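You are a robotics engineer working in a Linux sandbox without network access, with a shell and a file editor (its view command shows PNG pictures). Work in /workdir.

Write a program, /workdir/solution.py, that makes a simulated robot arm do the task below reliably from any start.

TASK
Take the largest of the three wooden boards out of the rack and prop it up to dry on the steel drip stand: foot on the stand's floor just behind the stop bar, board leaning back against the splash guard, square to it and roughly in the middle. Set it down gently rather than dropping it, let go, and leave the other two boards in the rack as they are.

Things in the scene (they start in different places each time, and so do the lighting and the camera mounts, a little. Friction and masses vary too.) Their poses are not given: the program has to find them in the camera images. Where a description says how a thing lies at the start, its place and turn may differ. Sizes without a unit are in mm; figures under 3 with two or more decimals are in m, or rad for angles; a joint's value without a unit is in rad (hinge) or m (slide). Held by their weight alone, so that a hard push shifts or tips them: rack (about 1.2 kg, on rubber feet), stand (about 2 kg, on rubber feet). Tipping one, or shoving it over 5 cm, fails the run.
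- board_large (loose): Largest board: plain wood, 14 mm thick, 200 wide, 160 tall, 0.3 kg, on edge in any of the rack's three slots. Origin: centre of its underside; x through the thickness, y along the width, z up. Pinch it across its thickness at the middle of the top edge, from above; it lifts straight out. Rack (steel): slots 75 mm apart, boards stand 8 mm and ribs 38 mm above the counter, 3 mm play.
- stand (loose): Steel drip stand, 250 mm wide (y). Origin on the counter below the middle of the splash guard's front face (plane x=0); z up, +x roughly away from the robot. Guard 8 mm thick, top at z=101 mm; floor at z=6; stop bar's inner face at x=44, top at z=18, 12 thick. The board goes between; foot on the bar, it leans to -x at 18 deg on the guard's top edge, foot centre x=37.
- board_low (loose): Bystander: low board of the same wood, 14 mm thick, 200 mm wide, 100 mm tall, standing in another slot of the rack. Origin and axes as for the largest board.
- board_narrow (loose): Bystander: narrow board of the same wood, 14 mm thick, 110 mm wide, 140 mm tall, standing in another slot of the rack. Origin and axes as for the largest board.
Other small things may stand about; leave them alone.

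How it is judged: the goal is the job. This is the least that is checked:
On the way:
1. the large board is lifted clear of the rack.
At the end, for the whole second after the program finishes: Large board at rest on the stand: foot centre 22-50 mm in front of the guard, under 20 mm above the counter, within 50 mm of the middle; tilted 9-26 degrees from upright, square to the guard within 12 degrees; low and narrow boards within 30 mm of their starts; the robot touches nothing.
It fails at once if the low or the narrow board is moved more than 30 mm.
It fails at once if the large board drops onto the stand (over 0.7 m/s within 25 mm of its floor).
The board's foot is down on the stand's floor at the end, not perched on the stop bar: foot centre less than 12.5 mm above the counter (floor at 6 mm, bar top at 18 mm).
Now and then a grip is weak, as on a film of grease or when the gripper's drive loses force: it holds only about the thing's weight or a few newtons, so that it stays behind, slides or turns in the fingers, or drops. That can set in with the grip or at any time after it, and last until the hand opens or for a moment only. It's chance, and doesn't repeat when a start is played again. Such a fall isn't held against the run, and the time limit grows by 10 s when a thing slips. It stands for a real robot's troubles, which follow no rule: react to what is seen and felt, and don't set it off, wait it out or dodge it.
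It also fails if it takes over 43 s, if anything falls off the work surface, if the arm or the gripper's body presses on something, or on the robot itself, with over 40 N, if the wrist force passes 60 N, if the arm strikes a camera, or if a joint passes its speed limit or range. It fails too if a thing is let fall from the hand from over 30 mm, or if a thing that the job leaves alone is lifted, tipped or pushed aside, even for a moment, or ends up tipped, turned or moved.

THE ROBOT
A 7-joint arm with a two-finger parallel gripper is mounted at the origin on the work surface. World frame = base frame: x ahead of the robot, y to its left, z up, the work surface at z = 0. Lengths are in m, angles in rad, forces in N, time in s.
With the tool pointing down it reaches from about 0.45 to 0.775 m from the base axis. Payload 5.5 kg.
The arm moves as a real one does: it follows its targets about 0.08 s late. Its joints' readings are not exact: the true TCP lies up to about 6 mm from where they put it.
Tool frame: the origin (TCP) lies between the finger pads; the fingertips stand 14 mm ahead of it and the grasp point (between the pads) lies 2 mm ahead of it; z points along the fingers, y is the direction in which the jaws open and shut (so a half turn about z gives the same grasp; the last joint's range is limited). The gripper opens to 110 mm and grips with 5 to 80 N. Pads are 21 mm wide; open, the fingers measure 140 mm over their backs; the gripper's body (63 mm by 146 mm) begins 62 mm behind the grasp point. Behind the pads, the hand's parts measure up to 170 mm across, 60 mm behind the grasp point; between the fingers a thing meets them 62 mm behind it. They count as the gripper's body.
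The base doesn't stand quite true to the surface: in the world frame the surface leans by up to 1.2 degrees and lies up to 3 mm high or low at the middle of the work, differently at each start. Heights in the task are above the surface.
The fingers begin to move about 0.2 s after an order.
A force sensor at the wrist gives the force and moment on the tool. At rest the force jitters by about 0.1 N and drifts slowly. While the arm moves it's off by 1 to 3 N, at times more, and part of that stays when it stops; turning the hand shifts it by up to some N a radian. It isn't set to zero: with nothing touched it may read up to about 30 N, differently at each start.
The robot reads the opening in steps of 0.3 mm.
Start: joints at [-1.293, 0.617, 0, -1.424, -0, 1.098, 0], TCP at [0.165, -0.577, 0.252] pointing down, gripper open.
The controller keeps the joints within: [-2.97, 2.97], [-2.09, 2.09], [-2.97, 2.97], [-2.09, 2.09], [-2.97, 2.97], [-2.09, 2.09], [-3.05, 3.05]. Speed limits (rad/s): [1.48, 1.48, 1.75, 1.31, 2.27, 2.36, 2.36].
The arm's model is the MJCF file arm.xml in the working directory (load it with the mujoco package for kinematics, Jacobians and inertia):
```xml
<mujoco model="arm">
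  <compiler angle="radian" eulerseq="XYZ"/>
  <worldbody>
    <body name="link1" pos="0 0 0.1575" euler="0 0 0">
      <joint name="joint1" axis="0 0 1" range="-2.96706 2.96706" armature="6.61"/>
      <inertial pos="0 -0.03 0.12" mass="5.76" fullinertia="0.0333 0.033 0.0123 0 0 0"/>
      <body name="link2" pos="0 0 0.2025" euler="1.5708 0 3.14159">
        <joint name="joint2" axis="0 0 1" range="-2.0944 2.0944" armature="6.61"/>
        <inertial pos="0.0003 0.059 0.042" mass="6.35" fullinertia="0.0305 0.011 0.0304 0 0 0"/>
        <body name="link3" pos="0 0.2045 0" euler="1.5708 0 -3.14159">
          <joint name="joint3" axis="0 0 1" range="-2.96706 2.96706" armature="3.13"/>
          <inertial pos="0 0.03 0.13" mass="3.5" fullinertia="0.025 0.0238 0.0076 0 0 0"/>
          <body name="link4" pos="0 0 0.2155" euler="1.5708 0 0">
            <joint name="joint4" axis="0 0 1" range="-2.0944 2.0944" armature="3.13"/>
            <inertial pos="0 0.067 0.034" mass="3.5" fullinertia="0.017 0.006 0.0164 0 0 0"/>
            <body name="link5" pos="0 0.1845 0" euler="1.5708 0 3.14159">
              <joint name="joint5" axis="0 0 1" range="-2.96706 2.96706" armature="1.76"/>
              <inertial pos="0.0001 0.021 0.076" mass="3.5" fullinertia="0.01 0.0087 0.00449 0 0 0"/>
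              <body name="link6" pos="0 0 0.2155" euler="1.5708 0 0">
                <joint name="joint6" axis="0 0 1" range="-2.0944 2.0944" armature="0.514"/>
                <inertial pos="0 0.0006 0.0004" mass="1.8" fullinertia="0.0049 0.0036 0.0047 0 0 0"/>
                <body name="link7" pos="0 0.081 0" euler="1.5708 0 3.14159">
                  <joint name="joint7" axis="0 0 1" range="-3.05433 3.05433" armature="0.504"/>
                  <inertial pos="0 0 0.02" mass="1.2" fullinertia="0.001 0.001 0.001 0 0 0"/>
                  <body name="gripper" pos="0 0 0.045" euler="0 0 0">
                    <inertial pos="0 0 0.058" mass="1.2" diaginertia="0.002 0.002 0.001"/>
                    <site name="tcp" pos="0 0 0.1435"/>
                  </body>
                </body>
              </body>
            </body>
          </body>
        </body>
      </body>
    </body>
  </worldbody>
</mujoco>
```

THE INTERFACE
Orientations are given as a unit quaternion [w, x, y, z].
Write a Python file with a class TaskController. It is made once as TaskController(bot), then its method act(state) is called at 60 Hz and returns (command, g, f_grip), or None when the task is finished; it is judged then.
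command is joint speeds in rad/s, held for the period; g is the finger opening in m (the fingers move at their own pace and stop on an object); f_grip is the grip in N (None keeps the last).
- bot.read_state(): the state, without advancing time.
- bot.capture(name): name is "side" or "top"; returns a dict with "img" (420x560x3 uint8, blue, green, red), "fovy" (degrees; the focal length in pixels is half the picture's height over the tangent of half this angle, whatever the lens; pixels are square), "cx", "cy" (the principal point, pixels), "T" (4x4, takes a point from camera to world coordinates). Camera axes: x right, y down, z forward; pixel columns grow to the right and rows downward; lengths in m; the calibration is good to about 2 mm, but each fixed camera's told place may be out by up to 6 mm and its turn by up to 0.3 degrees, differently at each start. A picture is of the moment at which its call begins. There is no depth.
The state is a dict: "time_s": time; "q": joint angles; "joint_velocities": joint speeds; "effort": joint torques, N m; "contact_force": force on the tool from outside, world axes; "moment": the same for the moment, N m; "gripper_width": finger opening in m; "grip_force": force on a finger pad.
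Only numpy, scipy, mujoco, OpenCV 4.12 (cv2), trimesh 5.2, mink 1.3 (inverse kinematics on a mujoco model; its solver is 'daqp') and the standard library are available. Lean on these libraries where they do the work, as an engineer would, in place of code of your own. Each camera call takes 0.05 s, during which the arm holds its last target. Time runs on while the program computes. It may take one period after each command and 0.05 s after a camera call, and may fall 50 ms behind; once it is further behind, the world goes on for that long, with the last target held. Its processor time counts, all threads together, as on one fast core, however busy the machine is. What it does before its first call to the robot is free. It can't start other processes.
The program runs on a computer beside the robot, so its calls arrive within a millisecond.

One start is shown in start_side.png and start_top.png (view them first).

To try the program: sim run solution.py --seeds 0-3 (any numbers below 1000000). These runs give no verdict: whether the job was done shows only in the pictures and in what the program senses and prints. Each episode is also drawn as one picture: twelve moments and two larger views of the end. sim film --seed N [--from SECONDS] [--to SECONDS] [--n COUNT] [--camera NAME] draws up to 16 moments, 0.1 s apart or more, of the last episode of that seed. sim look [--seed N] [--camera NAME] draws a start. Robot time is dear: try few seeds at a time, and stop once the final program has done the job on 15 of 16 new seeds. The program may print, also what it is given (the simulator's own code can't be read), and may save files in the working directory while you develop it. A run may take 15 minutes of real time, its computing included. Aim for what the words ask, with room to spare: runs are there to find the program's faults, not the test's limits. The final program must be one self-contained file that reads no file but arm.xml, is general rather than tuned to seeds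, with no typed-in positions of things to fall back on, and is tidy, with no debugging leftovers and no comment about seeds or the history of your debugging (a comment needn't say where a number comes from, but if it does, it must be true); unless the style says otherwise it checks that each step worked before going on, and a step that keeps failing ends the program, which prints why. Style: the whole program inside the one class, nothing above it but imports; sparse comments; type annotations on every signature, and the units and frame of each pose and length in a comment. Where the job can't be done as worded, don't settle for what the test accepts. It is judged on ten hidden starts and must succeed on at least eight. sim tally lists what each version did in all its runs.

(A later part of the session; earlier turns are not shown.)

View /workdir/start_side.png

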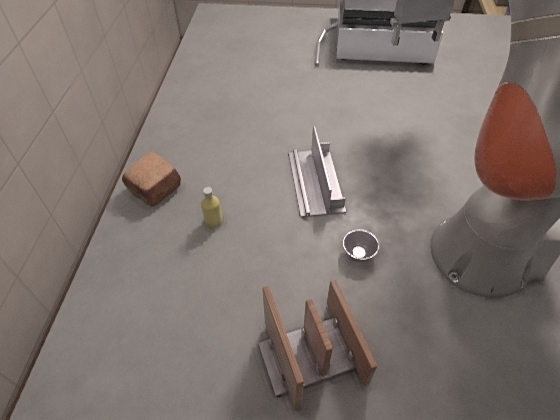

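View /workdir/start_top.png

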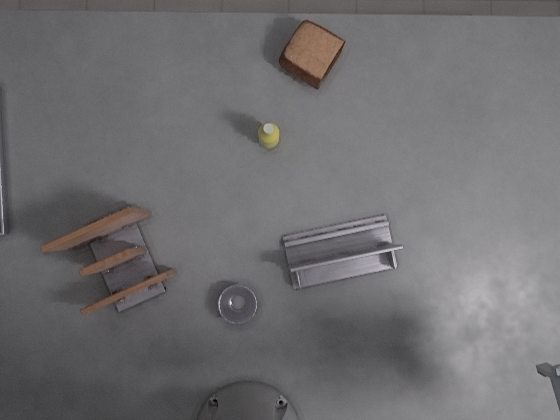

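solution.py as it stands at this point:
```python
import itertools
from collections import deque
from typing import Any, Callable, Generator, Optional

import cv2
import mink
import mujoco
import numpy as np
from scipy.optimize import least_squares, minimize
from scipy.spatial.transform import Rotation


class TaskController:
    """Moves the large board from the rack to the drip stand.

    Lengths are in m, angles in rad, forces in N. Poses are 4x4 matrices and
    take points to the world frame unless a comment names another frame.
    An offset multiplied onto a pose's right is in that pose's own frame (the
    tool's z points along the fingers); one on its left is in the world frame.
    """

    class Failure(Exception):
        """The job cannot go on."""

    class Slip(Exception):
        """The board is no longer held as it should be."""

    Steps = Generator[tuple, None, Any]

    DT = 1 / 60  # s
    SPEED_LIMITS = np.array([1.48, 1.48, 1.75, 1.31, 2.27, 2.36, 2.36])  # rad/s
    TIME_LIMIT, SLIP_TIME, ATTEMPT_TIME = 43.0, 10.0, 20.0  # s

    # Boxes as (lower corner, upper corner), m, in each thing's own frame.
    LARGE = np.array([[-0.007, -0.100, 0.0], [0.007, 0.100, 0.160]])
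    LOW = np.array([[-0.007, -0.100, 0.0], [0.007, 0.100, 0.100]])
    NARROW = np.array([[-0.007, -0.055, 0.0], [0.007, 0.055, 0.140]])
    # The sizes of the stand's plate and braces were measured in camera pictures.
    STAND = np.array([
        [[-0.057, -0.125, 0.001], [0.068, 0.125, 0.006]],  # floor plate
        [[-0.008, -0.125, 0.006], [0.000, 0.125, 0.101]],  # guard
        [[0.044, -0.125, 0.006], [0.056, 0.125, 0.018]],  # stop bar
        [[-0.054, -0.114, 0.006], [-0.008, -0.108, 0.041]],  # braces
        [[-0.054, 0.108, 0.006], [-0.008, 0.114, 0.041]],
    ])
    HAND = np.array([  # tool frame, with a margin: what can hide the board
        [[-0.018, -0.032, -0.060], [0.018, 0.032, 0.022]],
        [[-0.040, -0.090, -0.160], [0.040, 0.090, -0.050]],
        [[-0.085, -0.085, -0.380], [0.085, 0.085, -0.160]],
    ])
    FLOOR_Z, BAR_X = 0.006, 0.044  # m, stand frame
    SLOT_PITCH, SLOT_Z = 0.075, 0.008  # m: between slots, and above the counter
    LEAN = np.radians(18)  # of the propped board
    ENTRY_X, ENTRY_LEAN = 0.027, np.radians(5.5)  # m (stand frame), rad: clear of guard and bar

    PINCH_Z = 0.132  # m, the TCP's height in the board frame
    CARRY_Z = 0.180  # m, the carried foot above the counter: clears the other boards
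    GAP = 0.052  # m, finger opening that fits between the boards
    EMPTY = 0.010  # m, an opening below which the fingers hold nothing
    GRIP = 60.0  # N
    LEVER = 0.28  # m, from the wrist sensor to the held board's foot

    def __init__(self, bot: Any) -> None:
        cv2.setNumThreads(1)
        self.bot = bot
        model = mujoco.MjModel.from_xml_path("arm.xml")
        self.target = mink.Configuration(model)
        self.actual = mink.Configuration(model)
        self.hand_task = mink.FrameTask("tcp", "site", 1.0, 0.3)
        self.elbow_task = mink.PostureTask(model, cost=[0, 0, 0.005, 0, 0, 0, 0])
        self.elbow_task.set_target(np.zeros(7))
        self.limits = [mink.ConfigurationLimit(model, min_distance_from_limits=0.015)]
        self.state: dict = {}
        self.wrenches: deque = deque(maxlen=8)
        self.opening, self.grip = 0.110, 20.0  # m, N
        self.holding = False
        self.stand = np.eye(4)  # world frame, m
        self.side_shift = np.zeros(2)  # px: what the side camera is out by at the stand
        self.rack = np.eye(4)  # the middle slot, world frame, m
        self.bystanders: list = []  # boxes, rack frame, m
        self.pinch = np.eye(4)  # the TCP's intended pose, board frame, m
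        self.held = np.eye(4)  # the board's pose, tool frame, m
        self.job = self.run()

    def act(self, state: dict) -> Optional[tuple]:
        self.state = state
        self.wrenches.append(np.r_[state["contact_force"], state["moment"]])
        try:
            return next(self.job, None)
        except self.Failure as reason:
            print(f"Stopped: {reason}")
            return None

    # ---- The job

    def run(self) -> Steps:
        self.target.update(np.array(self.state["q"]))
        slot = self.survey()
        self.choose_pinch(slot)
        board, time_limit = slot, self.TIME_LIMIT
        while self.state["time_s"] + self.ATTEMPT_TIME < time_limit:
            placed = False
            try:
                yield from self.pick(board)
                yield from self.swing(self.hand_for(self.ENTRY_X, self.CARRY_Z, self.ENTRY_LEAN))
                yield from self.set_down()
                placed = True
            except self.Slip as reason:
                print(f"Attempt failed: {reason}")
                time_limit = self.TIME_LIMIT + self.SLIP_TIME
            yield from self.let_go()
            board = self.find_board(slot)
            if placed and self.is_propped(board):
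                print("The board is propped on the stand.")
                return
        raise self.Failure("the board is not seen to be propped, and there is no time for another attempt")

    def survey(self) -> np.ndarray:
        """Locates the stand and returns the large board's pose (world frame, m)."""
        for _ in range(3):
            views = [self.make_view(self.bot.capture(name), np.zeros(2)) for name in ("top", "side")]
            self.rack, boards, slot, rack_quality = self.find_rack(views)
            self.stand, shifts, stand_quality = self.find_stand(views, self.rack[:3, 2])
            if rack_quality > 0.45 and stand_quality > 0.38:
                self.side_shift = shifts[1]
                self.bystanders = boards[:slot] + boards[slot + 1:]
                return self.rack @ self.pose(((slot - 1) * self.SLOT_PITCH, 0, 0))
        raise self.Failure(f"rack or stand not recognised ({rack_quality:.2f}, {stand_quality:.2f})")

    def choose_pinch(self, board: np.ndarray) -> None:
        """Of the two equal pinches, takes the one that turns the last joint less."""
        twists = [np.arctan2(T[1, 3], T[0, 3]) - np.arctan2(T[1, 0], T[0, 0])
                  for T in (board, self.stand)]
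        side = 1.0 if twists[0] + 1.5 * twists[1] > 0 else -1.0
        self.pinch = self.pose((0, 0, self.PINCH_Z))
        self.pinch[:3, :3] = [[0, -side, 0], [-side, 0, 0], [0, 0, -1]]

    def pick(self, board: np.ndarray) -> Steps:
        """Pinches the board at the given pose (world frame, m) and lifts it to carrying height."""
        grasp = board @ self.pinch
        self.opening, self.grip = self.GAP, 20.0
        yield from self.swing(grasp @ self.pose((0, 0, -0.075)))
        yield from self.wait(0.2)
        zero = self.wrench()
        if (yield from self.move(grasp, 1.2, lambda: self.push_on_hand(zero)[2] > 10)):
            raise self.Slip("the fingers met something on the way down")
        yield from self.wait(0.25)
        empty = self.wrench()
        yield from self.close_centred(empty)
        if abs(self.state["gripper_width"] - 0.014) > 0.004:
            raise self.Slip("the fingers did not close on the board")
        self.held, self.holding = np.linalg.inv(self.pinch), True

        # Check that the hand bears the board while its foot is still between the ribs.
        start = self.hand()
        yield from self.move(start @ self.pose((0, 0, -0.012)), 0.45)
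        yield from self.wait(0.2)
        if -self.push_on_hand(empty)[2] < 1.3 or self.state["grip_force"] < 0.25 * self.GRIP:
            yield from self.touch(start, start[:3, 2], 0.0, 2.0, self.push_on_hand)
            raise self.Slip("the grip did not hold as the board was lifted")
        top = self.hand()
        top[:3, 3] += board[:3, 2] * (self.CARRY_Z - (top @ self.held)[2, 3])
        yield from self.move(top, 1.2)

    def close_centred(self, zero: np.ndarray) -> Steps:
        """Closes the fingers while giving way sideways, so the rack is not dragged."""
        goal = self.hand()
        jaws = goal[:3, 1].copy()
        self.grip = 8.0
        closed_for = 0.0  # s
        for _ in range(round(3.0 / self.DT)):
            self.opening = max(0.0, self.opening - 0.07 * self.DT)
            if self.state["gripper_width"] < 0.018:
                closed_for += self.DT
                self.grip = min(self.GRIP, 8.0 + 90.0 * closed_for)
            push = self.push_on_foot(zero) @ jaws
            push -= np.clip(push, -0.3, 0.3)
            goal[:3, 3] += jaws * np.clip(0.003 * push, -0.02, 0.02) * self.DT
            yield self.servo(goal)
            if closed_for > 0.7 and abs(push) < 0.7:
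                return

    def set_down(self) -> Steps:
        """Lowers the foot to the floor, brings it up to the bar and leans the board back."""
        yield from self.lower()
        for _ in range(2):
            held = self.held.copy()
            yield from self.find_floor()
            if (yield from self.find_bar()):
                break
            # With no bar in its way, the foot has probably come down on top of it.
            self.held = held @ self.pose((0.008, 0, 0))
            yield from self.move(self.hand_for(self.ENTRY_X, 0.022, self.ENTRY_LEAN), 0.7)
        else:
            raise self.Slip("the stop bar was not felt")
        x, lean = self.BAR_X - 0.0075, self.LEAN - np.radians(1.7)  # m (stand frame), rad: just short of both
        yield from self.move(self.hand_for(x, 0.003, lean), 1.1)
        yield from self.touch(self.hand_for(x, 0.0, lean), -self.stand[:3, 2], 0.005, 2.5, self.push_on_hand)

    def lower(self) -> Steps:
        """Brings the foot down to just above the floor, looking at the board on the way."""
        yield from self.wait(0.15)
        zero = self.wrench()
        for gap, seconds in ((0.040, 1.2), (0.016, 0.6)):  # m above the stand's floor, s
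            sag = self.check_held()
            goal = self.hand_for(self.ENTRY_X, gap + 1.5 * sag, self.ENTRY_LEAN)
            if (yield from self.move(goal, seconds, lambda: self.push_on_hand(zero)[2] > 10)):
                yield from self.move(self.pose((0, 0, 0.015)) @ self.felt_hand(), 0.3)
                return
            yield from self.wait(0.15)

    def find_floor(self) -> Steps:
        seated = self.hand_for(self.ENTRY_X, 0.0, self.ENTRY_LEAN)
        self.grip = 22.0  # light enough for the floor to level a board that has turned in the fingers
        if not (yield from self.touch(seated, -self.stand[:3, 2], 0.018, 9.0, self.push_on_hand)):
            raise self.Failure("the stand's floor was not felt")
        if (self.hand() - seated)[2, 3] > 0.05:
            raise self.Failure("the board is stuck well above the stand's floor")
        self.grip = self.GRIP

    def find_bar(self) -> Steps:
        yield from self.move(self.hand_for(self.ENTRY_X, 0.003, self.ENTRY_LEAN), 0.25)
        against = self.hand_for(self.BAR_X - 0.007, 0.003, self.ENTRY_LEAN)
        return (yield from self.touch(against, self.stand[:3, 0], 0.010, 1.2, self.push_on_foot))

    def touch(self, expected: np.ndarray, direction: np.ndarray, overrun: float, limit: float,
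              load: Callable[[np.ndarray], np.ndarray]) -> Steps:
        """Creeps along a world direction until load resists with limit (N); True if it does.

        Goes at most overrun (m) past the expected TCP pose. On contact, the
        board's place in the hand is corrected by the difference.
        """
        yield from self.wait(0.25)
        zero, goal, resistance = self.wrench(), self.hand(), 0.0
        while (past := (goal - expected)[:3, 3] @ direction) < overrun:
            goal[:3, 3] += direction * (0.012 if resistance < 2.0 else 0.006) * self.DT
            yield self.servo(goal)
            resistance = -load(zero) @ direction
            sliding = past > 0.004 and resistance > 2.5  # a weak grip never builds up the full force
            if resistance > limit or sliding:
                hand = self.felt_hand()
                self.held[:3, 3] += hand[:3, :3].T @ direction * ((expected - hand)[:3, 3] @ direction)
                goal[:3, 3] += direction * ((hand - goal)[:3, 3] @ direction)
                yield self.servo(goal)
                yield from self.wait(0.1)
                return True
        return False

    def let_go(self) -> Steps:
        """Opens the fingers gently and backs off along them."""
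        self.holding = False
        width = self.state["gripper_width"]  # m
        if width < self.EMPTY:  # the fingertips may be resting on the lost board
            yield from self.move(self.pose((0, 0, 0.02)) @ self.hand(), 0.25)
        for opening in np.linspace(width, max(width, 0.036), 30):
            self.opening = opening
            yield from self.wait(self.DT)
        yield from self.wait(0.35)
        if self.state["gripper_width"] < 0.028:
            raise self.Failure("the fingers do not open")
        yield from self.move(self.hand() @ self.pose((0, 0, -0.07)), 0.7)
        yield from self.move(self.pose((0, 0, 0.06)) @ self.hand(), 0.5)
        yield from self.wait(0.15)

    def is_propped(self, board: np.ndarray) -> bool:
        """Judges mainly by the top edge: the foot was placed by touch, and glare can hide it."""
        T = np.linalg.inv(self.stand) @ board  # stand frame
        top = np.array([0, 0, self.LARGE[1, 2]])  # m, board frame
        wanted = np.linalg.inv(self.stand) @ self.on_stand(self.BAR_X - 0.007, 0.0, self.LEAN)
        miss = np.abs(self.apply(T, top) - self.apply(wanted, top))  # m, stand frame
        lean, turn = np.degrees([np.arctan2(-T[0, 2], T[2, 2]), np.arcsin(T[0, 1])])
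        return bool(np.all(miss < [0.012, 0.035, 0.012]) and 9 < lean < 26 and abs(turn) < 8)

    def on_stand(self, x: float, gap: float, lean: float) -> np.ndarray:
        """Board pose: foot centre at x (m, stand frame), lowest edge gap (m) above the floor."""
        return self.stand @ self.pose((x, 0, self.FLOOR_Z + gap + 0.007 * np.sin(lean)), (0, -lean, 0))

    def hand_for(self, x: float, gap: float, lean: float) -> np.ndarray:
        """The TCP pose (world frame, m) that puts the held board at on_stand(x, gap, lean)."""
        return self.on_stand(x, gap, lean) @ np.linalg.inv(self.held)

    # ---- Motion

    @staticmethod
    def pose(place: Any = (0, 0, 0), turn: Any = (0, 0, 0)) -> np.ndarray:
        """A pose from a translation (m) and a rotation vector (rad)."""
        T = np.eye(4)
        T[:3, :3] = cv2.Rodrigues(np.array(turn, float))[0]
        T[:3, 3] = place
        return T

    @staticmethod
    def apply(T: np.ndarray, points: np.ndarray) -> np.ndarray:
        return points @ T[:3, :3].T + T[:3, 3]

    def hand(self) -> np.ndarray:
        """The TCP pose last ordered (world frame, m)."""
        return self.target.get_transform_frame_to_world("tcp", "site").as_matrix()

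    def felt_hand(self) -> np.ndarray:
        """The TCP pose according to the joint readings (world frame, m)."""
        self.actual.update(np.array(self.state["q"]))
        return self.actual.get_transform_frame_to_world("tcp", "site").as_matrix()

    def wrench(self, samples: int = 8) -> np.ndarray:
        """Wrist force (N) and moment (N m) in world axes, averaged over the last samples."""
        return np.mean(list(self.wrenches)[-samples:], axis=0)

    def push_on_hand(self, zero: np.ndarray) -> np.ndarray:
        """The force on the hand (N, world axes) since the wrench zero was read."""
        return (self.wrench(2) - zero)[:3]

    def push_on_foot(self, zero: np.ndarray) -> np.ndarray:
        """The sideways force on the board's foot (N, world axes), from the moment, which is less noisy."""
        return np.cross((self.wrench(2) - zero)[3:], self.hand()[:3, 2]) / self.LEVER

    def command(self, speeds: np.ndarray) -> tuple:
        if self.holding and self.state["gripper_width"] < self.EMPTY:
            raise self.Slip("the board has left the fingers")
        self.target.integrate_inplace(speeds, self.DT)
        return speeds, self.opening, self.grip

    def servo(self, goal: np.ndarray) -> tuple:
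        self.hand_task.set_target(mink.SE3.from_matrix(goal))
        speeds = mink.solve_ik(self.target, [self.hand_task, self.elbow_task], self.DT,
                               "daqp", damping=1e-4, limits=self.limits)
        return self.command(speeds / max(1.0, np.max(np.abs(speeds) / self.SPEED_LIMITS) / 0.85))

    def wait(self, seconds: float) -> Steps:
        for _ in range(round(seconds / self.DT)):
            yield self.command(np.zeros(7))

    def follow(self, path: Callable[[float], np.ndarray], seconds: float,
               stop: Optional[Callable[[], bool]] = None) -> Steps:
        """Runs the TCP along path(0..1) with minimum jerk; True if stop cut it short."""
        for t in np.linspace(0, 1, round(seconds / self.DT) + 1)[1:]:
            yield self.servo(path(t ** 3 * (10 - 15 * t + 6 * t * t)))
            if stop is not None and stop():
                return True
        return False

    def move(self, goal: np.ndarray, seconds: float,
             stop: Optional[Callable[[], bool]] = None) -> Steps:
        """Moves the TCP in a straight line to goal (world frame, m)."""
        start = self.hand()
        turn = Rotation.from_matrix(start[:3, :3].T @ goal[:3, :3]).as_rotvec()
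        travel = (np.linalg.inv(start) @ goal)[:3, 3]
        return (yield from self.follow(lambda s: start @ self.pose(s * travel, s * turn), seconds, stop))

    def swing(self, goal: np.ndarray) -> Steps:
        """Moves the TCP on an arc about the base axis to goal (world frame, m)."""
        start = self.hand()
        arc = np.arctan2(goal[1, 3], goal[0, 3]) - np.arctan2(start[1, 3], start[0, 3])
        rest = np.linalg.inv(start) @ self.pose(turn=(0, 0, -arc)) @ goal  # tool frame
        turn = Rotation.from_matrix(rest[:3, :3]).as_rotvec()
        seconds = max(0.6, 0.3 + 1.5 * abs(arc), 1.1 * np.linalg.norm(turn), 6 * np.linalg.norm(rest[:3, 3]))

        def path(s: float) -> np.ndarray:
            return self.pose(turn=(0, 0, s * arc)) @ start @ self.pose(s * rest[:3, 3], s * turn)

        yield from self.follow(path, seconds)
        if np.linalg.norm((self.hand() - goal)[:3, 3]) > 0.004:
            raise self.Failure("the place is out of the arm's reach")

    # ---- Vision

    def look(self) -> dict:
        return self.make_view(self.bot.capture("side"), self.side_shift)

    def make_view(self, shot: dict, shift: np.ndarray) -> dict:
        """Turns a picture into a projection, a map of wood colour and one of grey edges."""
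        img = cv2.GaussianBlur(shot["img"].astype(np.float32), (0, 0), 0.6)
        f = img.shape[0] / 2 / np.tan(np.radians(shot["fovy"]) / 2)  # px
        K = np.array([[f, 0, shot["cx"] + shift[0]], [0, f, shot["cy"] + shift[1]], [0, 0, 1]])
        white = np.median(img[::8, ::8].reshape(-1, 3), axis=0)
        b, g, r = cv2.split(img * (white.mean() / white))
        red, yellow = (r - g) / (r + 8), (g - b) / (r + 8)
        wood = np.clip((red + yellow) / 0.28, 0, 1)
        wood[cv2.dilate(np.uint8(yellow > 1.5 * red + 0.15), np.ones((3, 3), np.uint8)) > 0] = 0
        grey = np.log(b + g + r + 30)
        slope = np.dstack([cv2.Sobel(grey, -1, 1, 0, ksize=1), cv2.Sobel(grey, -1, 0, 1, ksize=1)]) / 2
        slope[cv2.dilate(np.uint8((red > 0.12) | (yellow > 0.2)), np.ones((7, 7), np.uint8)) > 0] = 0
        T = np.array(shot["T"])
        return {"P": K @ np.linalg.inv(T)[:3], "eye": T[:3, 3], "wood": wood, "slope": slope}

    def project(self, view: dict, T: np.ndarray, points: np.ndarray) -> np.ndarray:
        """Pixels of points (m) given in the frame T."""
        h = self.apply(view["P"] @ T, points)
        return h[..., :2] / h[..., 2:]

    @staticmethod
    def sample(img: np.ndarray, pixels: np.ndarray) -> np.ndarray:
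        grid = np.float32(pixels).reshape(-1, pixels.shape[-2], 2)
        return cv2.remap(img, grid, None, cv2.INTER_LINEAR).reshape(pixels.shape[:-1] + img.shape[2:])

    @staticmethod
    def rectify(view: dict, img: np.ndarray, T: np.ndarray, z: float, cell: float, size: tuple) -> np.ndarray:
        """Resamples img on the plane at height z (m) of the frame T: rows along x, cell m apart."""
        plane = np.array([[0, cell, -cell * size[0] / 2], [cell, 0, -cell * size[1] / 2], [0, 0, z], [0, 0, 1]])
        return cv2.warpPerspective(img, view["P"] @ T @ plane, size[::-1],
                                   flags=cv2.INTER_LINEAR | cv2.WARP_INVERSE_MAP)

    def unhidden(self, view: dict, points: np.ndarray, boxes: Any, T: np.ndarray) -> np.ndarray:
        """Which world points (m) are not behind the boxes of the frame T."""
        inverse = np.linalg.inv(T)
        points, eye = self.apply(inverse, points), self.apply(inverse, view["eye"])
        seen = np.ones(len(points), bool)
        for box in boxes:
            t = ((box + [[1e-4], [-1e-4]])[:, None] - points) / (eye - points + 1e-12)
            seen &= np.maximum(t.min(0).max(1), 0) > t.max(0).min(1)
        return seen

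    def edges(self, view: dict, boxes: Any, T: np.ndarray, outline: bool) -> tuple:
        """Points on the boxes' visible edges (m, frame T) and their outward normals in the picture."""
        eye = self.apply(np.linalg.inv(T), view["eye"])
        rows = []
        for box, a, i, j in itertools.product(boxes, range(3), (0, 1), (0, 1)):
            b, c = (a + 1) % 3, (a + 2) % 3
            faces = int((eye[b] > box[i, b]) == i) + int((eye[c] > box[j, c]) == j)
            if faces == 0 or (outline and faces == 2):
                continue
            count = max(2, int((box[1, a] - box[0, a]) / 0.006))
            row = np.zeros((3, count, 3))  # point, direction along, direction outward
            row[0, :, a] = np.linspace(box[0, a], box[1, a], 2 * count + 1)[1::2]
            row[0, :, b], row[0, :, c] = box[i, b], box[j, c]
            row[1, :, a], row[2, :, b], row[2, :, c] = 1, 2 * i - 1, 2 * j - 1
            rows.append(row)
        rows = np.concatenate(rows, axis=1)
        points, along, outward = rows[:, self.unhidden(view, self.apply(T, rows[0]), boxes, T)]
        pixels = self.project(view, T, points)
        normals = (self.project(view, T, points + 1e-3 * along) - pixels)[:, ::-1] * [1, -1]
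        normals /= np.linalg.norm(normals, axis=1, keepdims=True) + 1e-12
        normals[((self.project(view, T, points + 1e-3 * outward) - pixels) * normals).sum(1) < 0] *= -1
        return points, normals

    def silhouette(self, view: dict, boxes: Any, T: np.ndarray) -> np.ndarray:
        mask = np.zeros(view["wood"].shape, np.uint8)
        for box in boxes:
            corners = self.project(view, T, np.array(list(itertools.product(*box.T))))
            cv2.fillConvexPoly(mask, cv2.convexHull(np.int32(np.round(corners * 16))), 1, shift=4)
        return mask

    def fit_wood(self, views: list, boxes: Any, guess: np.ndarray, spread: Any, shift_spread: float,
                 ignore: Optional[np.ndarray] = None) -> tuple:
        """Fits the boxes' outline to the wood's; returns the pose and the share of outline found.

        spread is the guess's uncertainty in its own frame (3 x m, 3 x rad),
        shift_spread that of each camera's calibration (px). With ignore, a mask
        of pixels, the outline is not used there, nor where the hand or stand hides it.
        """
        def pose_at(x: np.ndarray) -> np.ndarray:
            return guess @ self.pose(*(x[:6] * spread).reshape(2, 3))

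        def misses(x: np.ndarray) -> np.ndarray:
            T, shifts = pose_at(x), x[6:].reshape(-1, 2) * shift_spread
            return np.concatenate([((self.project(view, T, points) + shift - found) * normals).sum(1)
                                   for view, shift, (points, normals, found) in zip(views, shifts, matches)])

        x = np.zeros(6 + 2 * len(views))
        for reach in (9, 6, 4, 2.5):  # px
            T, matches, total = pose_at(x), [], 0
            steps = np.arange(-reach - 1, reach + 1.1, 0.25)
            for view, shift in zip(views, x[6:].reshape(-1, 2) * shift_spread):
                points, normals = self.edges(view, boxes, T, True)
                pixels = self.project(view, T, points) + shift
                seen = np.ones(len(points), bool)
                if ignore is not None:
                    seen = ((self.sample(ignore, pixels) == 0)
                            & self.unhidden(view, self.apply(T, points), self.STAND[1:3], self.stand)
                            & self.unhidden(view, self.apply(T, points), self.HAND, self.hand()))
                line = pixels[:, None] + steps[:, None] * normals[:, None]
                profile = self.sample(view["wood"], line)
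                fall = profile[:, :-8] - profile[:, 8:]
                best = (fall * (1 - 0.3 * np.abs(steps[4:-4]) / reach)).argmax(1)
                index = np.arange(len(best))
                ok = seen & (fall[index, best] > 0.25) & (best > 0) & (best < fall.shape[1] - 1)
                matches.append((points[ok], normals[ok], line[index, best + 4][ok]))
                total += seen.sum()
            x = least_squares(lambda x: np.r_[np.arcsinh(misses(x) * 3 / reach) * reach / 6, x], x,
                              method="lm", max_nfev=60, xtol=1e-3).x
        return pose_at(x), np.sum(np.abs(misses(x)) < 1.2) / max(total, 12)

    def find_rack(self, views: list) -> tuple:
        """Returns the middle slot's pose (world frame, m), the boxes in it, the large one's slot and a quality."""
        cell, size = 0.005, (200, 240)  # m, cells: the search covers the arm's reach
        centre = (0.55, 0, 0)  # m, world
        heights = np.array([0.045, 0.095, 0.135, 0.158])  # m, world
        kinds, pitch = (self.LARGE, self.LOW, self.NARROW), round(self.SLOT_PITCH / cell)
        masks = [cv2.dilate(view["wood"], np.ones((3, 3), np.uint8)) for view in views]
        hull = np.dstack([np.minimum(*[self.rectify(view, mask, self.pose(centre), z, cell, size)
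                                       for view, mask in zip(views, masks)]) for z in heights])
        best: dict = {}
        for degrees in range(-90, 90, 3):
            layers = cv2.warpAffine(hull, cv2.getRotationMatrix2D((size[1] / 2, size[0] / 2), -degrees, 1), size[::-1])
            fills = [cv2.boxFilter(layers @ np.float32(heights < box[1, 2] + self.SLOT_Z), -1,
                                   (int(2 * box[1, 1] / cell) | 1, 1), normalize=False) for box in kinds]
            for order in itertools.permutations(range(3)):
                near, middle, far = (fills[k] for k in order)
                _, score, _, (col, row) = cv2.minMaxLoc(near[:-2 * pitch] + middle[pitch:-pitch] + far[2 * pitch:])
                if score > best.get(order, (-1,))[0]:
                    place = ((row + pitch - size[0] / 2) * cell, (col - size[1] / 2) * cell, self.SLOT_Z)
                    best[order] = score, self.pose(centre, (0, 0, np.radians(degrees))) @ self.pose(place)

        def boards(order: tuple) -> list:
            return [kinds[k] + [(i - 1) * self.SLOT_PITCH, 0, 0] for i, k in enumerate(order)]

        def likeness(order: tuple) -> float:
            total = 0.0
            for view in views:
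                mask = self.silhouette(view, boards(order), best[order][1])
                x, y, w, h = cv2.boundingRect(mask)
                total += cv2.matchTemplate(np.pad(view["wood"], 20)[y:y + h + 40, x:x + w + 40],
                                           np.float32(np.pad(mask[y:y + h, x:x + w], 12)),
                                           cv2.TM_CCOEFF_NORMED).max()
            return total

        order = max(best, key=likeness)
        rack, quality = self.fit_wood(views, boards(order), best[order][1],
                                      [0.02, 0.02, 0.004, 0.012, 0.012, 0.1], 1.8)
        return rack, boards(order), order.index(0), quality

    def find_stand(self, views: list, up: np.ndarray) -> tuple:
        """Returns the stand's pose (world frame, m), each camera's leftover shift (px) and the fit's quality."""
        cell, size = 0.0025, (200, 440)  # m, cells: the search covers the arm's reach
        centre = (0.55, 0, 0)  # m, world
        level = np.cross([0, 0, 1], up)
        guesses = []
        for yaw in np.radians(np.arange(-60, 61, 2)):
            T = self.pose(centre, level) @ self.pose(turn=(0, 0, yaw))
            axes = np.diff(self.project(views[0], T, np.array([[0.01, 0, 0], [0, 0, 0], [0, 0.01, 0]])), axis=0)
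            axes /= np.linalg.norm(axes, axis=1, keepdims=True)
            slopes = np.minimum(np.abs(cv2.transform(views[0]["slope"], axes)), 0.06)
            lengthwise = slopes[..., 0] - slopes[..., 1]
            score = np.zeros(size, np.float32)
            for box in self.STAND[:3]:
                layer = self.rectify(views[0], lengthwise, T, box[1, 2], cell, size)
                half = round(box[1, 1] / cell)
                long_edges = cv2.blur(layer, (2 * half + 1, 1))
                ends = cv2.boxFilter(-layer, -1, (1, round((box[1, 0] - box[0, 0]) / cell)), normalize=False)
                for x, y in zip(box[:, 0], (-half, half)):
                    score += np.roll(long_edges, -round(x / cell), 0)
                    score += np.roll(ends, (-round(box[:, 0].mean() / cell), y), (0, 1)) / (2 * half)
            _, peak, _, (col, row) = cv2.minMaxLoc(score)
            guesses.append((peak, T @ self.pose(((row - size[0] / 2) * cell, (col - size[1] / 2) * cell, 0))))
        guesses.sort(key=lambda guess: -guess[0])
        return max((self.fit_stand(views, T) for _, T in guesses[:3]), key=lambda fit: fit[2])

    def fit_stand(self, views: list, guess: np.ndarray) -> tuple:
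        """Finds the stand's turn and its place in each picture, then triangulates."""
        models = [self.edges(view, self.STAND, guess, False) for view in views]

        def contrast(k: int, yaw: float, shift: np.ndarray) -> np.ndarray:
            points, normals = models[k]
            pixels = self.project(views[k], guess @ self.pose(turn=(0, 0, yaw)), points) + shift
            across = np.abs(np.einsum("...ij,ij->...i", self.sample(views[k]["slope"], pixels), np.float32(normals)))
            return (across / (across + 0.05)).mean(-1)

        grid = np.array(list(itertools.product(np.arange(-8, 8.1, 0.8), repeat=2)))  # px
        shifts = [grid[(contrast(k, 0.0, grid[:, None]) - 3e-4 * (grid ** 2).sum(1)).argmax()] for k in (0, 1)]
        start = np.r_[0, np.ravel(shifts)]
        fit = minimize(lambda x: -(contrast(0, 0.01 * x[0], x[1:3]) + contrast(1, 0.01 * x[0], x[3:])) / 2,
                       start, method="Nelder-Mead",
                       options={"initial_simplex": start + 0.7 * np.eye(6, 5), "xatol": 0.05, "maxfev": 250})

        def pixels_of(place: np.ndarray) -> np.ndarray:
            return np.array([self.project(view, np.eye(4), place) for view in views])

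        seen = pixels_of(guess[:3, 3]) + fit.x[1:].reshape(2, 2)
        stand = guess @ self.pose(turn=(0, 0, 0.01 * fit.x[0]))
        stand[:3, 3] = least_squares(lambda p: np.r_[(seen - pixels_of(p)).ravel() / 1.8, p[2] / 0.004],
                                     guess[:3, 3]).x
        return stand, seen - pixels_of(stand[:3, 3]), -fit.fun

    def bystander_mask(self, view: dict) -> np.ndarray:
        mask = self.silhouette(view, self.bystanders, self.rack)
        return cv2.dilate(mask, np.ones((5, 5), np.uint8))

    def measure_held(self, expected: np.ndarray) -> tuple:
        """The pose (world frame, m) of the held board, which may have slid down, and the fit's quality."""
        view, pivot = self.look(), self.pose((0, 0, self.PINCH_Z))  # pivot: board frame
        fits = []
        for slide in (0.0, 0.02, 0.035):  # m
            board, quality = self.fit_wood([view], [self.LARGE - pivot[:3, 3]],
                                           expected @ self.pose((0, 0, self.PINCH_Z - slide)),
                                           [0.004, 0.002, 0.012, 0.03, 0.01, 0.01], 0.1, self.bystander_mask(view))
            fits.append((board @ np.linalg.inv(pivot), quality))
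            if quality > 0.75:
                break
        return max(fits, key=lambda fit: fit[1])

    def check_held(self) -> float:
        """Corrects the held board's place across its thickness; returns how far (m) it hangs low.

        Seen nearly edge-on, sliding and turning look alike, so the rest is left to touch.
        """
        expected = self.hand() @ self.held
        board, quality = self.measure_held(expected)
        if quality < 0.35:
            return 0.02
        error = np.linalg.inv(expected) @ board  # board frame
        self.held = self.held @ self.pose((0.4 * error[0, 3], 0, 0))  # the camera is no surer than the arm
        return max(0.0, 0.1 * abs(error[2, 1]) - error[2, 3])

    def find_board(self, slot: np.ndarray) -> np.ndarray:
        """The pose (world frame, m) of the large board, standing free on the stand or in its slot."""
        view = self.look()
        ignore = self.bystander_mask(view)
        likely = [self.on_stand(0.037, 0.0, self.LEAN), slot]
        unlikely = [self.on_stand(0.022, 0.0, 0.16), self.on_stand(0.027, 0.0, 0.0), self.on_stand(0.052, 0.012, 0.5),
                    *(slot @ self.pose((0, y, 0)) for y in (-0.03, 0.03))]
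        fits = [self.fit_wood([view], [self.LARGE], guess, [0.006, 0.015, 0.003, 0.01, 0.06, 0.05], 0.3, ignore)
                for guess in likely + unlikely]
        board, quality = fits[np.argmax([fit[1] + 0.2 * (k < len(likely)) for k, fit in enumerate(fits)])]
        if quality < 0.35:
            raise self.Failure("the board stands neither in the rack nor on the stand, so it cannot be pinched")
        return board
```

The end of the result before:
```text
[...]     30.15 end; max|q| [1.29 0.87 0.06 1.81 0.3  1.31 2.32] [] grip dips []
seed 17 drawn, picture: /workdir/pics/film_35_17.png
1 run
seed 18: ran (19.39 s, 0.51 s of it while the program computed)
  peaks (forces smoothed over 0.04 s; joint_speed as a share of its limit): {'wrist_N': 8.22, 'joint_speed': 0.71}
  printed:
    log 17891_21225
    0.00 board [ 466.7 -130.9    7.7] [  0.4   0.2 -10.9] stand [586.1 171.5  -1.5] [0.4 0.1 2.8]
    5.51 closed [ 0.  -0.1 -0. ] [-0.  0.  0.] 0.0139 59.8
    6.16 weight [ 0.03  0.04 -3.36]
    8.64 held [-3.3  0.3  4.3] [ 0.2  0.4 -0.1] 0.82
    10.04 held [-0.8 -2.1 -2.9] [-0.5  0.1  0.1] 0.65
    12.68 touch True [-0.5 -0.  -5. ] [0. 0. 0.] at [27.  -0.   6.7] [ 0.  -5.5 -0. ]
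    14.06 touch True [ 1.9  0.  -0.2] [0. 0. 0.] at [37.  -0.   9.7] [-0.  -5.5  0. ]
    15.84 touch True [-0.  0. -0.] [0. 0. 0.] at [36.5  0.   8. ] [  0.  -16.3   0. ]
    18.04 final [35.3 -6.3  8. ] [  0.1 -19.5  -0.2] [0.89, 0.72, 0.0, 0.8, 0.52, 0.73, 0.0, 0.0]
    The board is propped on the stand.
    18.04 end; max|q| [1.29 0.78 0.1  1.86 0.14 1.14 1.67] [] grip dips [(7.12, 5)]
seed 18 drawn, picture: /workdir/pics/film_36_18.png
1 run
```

```bash
cd /workdir; cat > e10.py <<'E'
exec(open('ed2.py').read())
rep('''        if width < self.EMPTY:  # the fingertips may be resting on the lost board
            yield from self.move(self.pose((0, 0, 0.02)) @ self.hand(), 0.25)
''','''        if width < self.EMPTY:  # the lagging arm may still be coming down onto the lost board
            lag = max(0.0, (self.felt_hand() - self.hand())[2, 3])  # m
            yield from self.move(self.pose((0, 0, 0.015 + lag)) @ self.hand(), 0.1)
''')
rep("rad: just short of both","rad: nearly propped")
open('solution.py','w').write(s)
E
python e10.py; cat solution.py wrap.txt > dev.py; (cat dev.py inj.txt; echo "MODE=(lambda z,n:n and z<.11,20)") > injB.py
sim run injB.py --seeds 17 | grep -E "seed|peaks|Attempt|propped|Stopped"; sim run solution.py --seeds 100-107
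```

```text
seed 17: ran (31.15 s, 0.37 s of it while the program computed)
  peaks (forces smoothed over 0.04 s; joint_speed as a share of its limit): {'wrist_N': 36.58, 'joint_speed': 0.75}
    Attempt failed: the board has left the fingers
    The board is propped on the stand.
seed 17 drawn, picture: /workdir/pics/film_37_17.png
seed 100: ran (21.72 s, 0.75 s of it while the program computed)
  peaks (forces smoothed over 0.04 s; joint_speed as a share of its limit): {'wrist_N': 19.42, 'joint_speed': 0.74}
  printed:
    The board is propped on the stand.
seed 101: ran (19.17 s, 0.39 s of it while the program computed)
  peaks (forces smoothed over 0.04 s; joint_speed as a share of its limit): {'wrist_N': 10.59, 'joint_speed': 0.72}
  printed:
    The board is propped on the stand.
seed 102: ran (21.82 s, 0.47 s of it while the program computed)
  peaks (forces smoothed over 0.04 s; joint_speed as a share of its limit): {'wrist_N': 12.47, 'joint_speed': 0.76}
  printed:
    The board is propped on the stand.
seed 103: ran (21.06 s, 0.54 s of it while the program computed)
  peaks (forces smoothed over 0.04 s; joint_speed as a share of its limit): {'wrist_N': 12.17, 'joint_speed': 0.71}
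  printed:
    The board is propped on the stand.
seed 104: ran (21.89 s, 0.89 s of it while the program computed)
  peaks (forces smoothed over 0.04 s; joint_speed as a share of its limit): {'wrist_N': 7.37, 'joint_speed': 0.75}
  printed:
    The board is propped on the stand.
seed 105: ran (21.1 s, 0.92 s of it while the program computed)
  peaks (forces smoothed over 0.04 s; joint_speed as a share of its limit): {'wrist_N': 11.83, 'joint_speed': 0.75}
  printed:
    The board is propped on the stand.
seed 106: ran (19.73 s, 0.38 s of it while the program computed)
  peaks (forces smoothed over 0.04 s; joint_speed as a share of its limit): {'wrist_N': 14.68, 'joint_speed': 0.72}
  printed:
    The board is propped on the stand.
seed 107: ran (21.55 s, 0.72 s of it while the program computed)
  peaks (forces smoothed over 0.04 s; joint_speed as a share of its limit): {'wrist_N': 17.67, 'joint_speed': 0.75}
  printed:
    The board is propped on the stand.
seed 100 drawn, picture: /workdir/pics/film_45_100.png
seed 101 drawn, picture: /workdir/pics/film_45_101.png
seed 102 drawn, picture: /workdir/pics/film_45_102.png
seed 103 drawn, picture: /workdir/pics/film_45_103.png
seed 104 drawn, picture: /workdir/pics/film_45_104.png
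seed 105 drawn, picture: /workdir/pics/film_45_105.png
seed 106 drawn, picture: /workdir/pics/film_45_106.png
seed 107 drawn, picture: /workdir/pics/film_45_107.png
8 run
```

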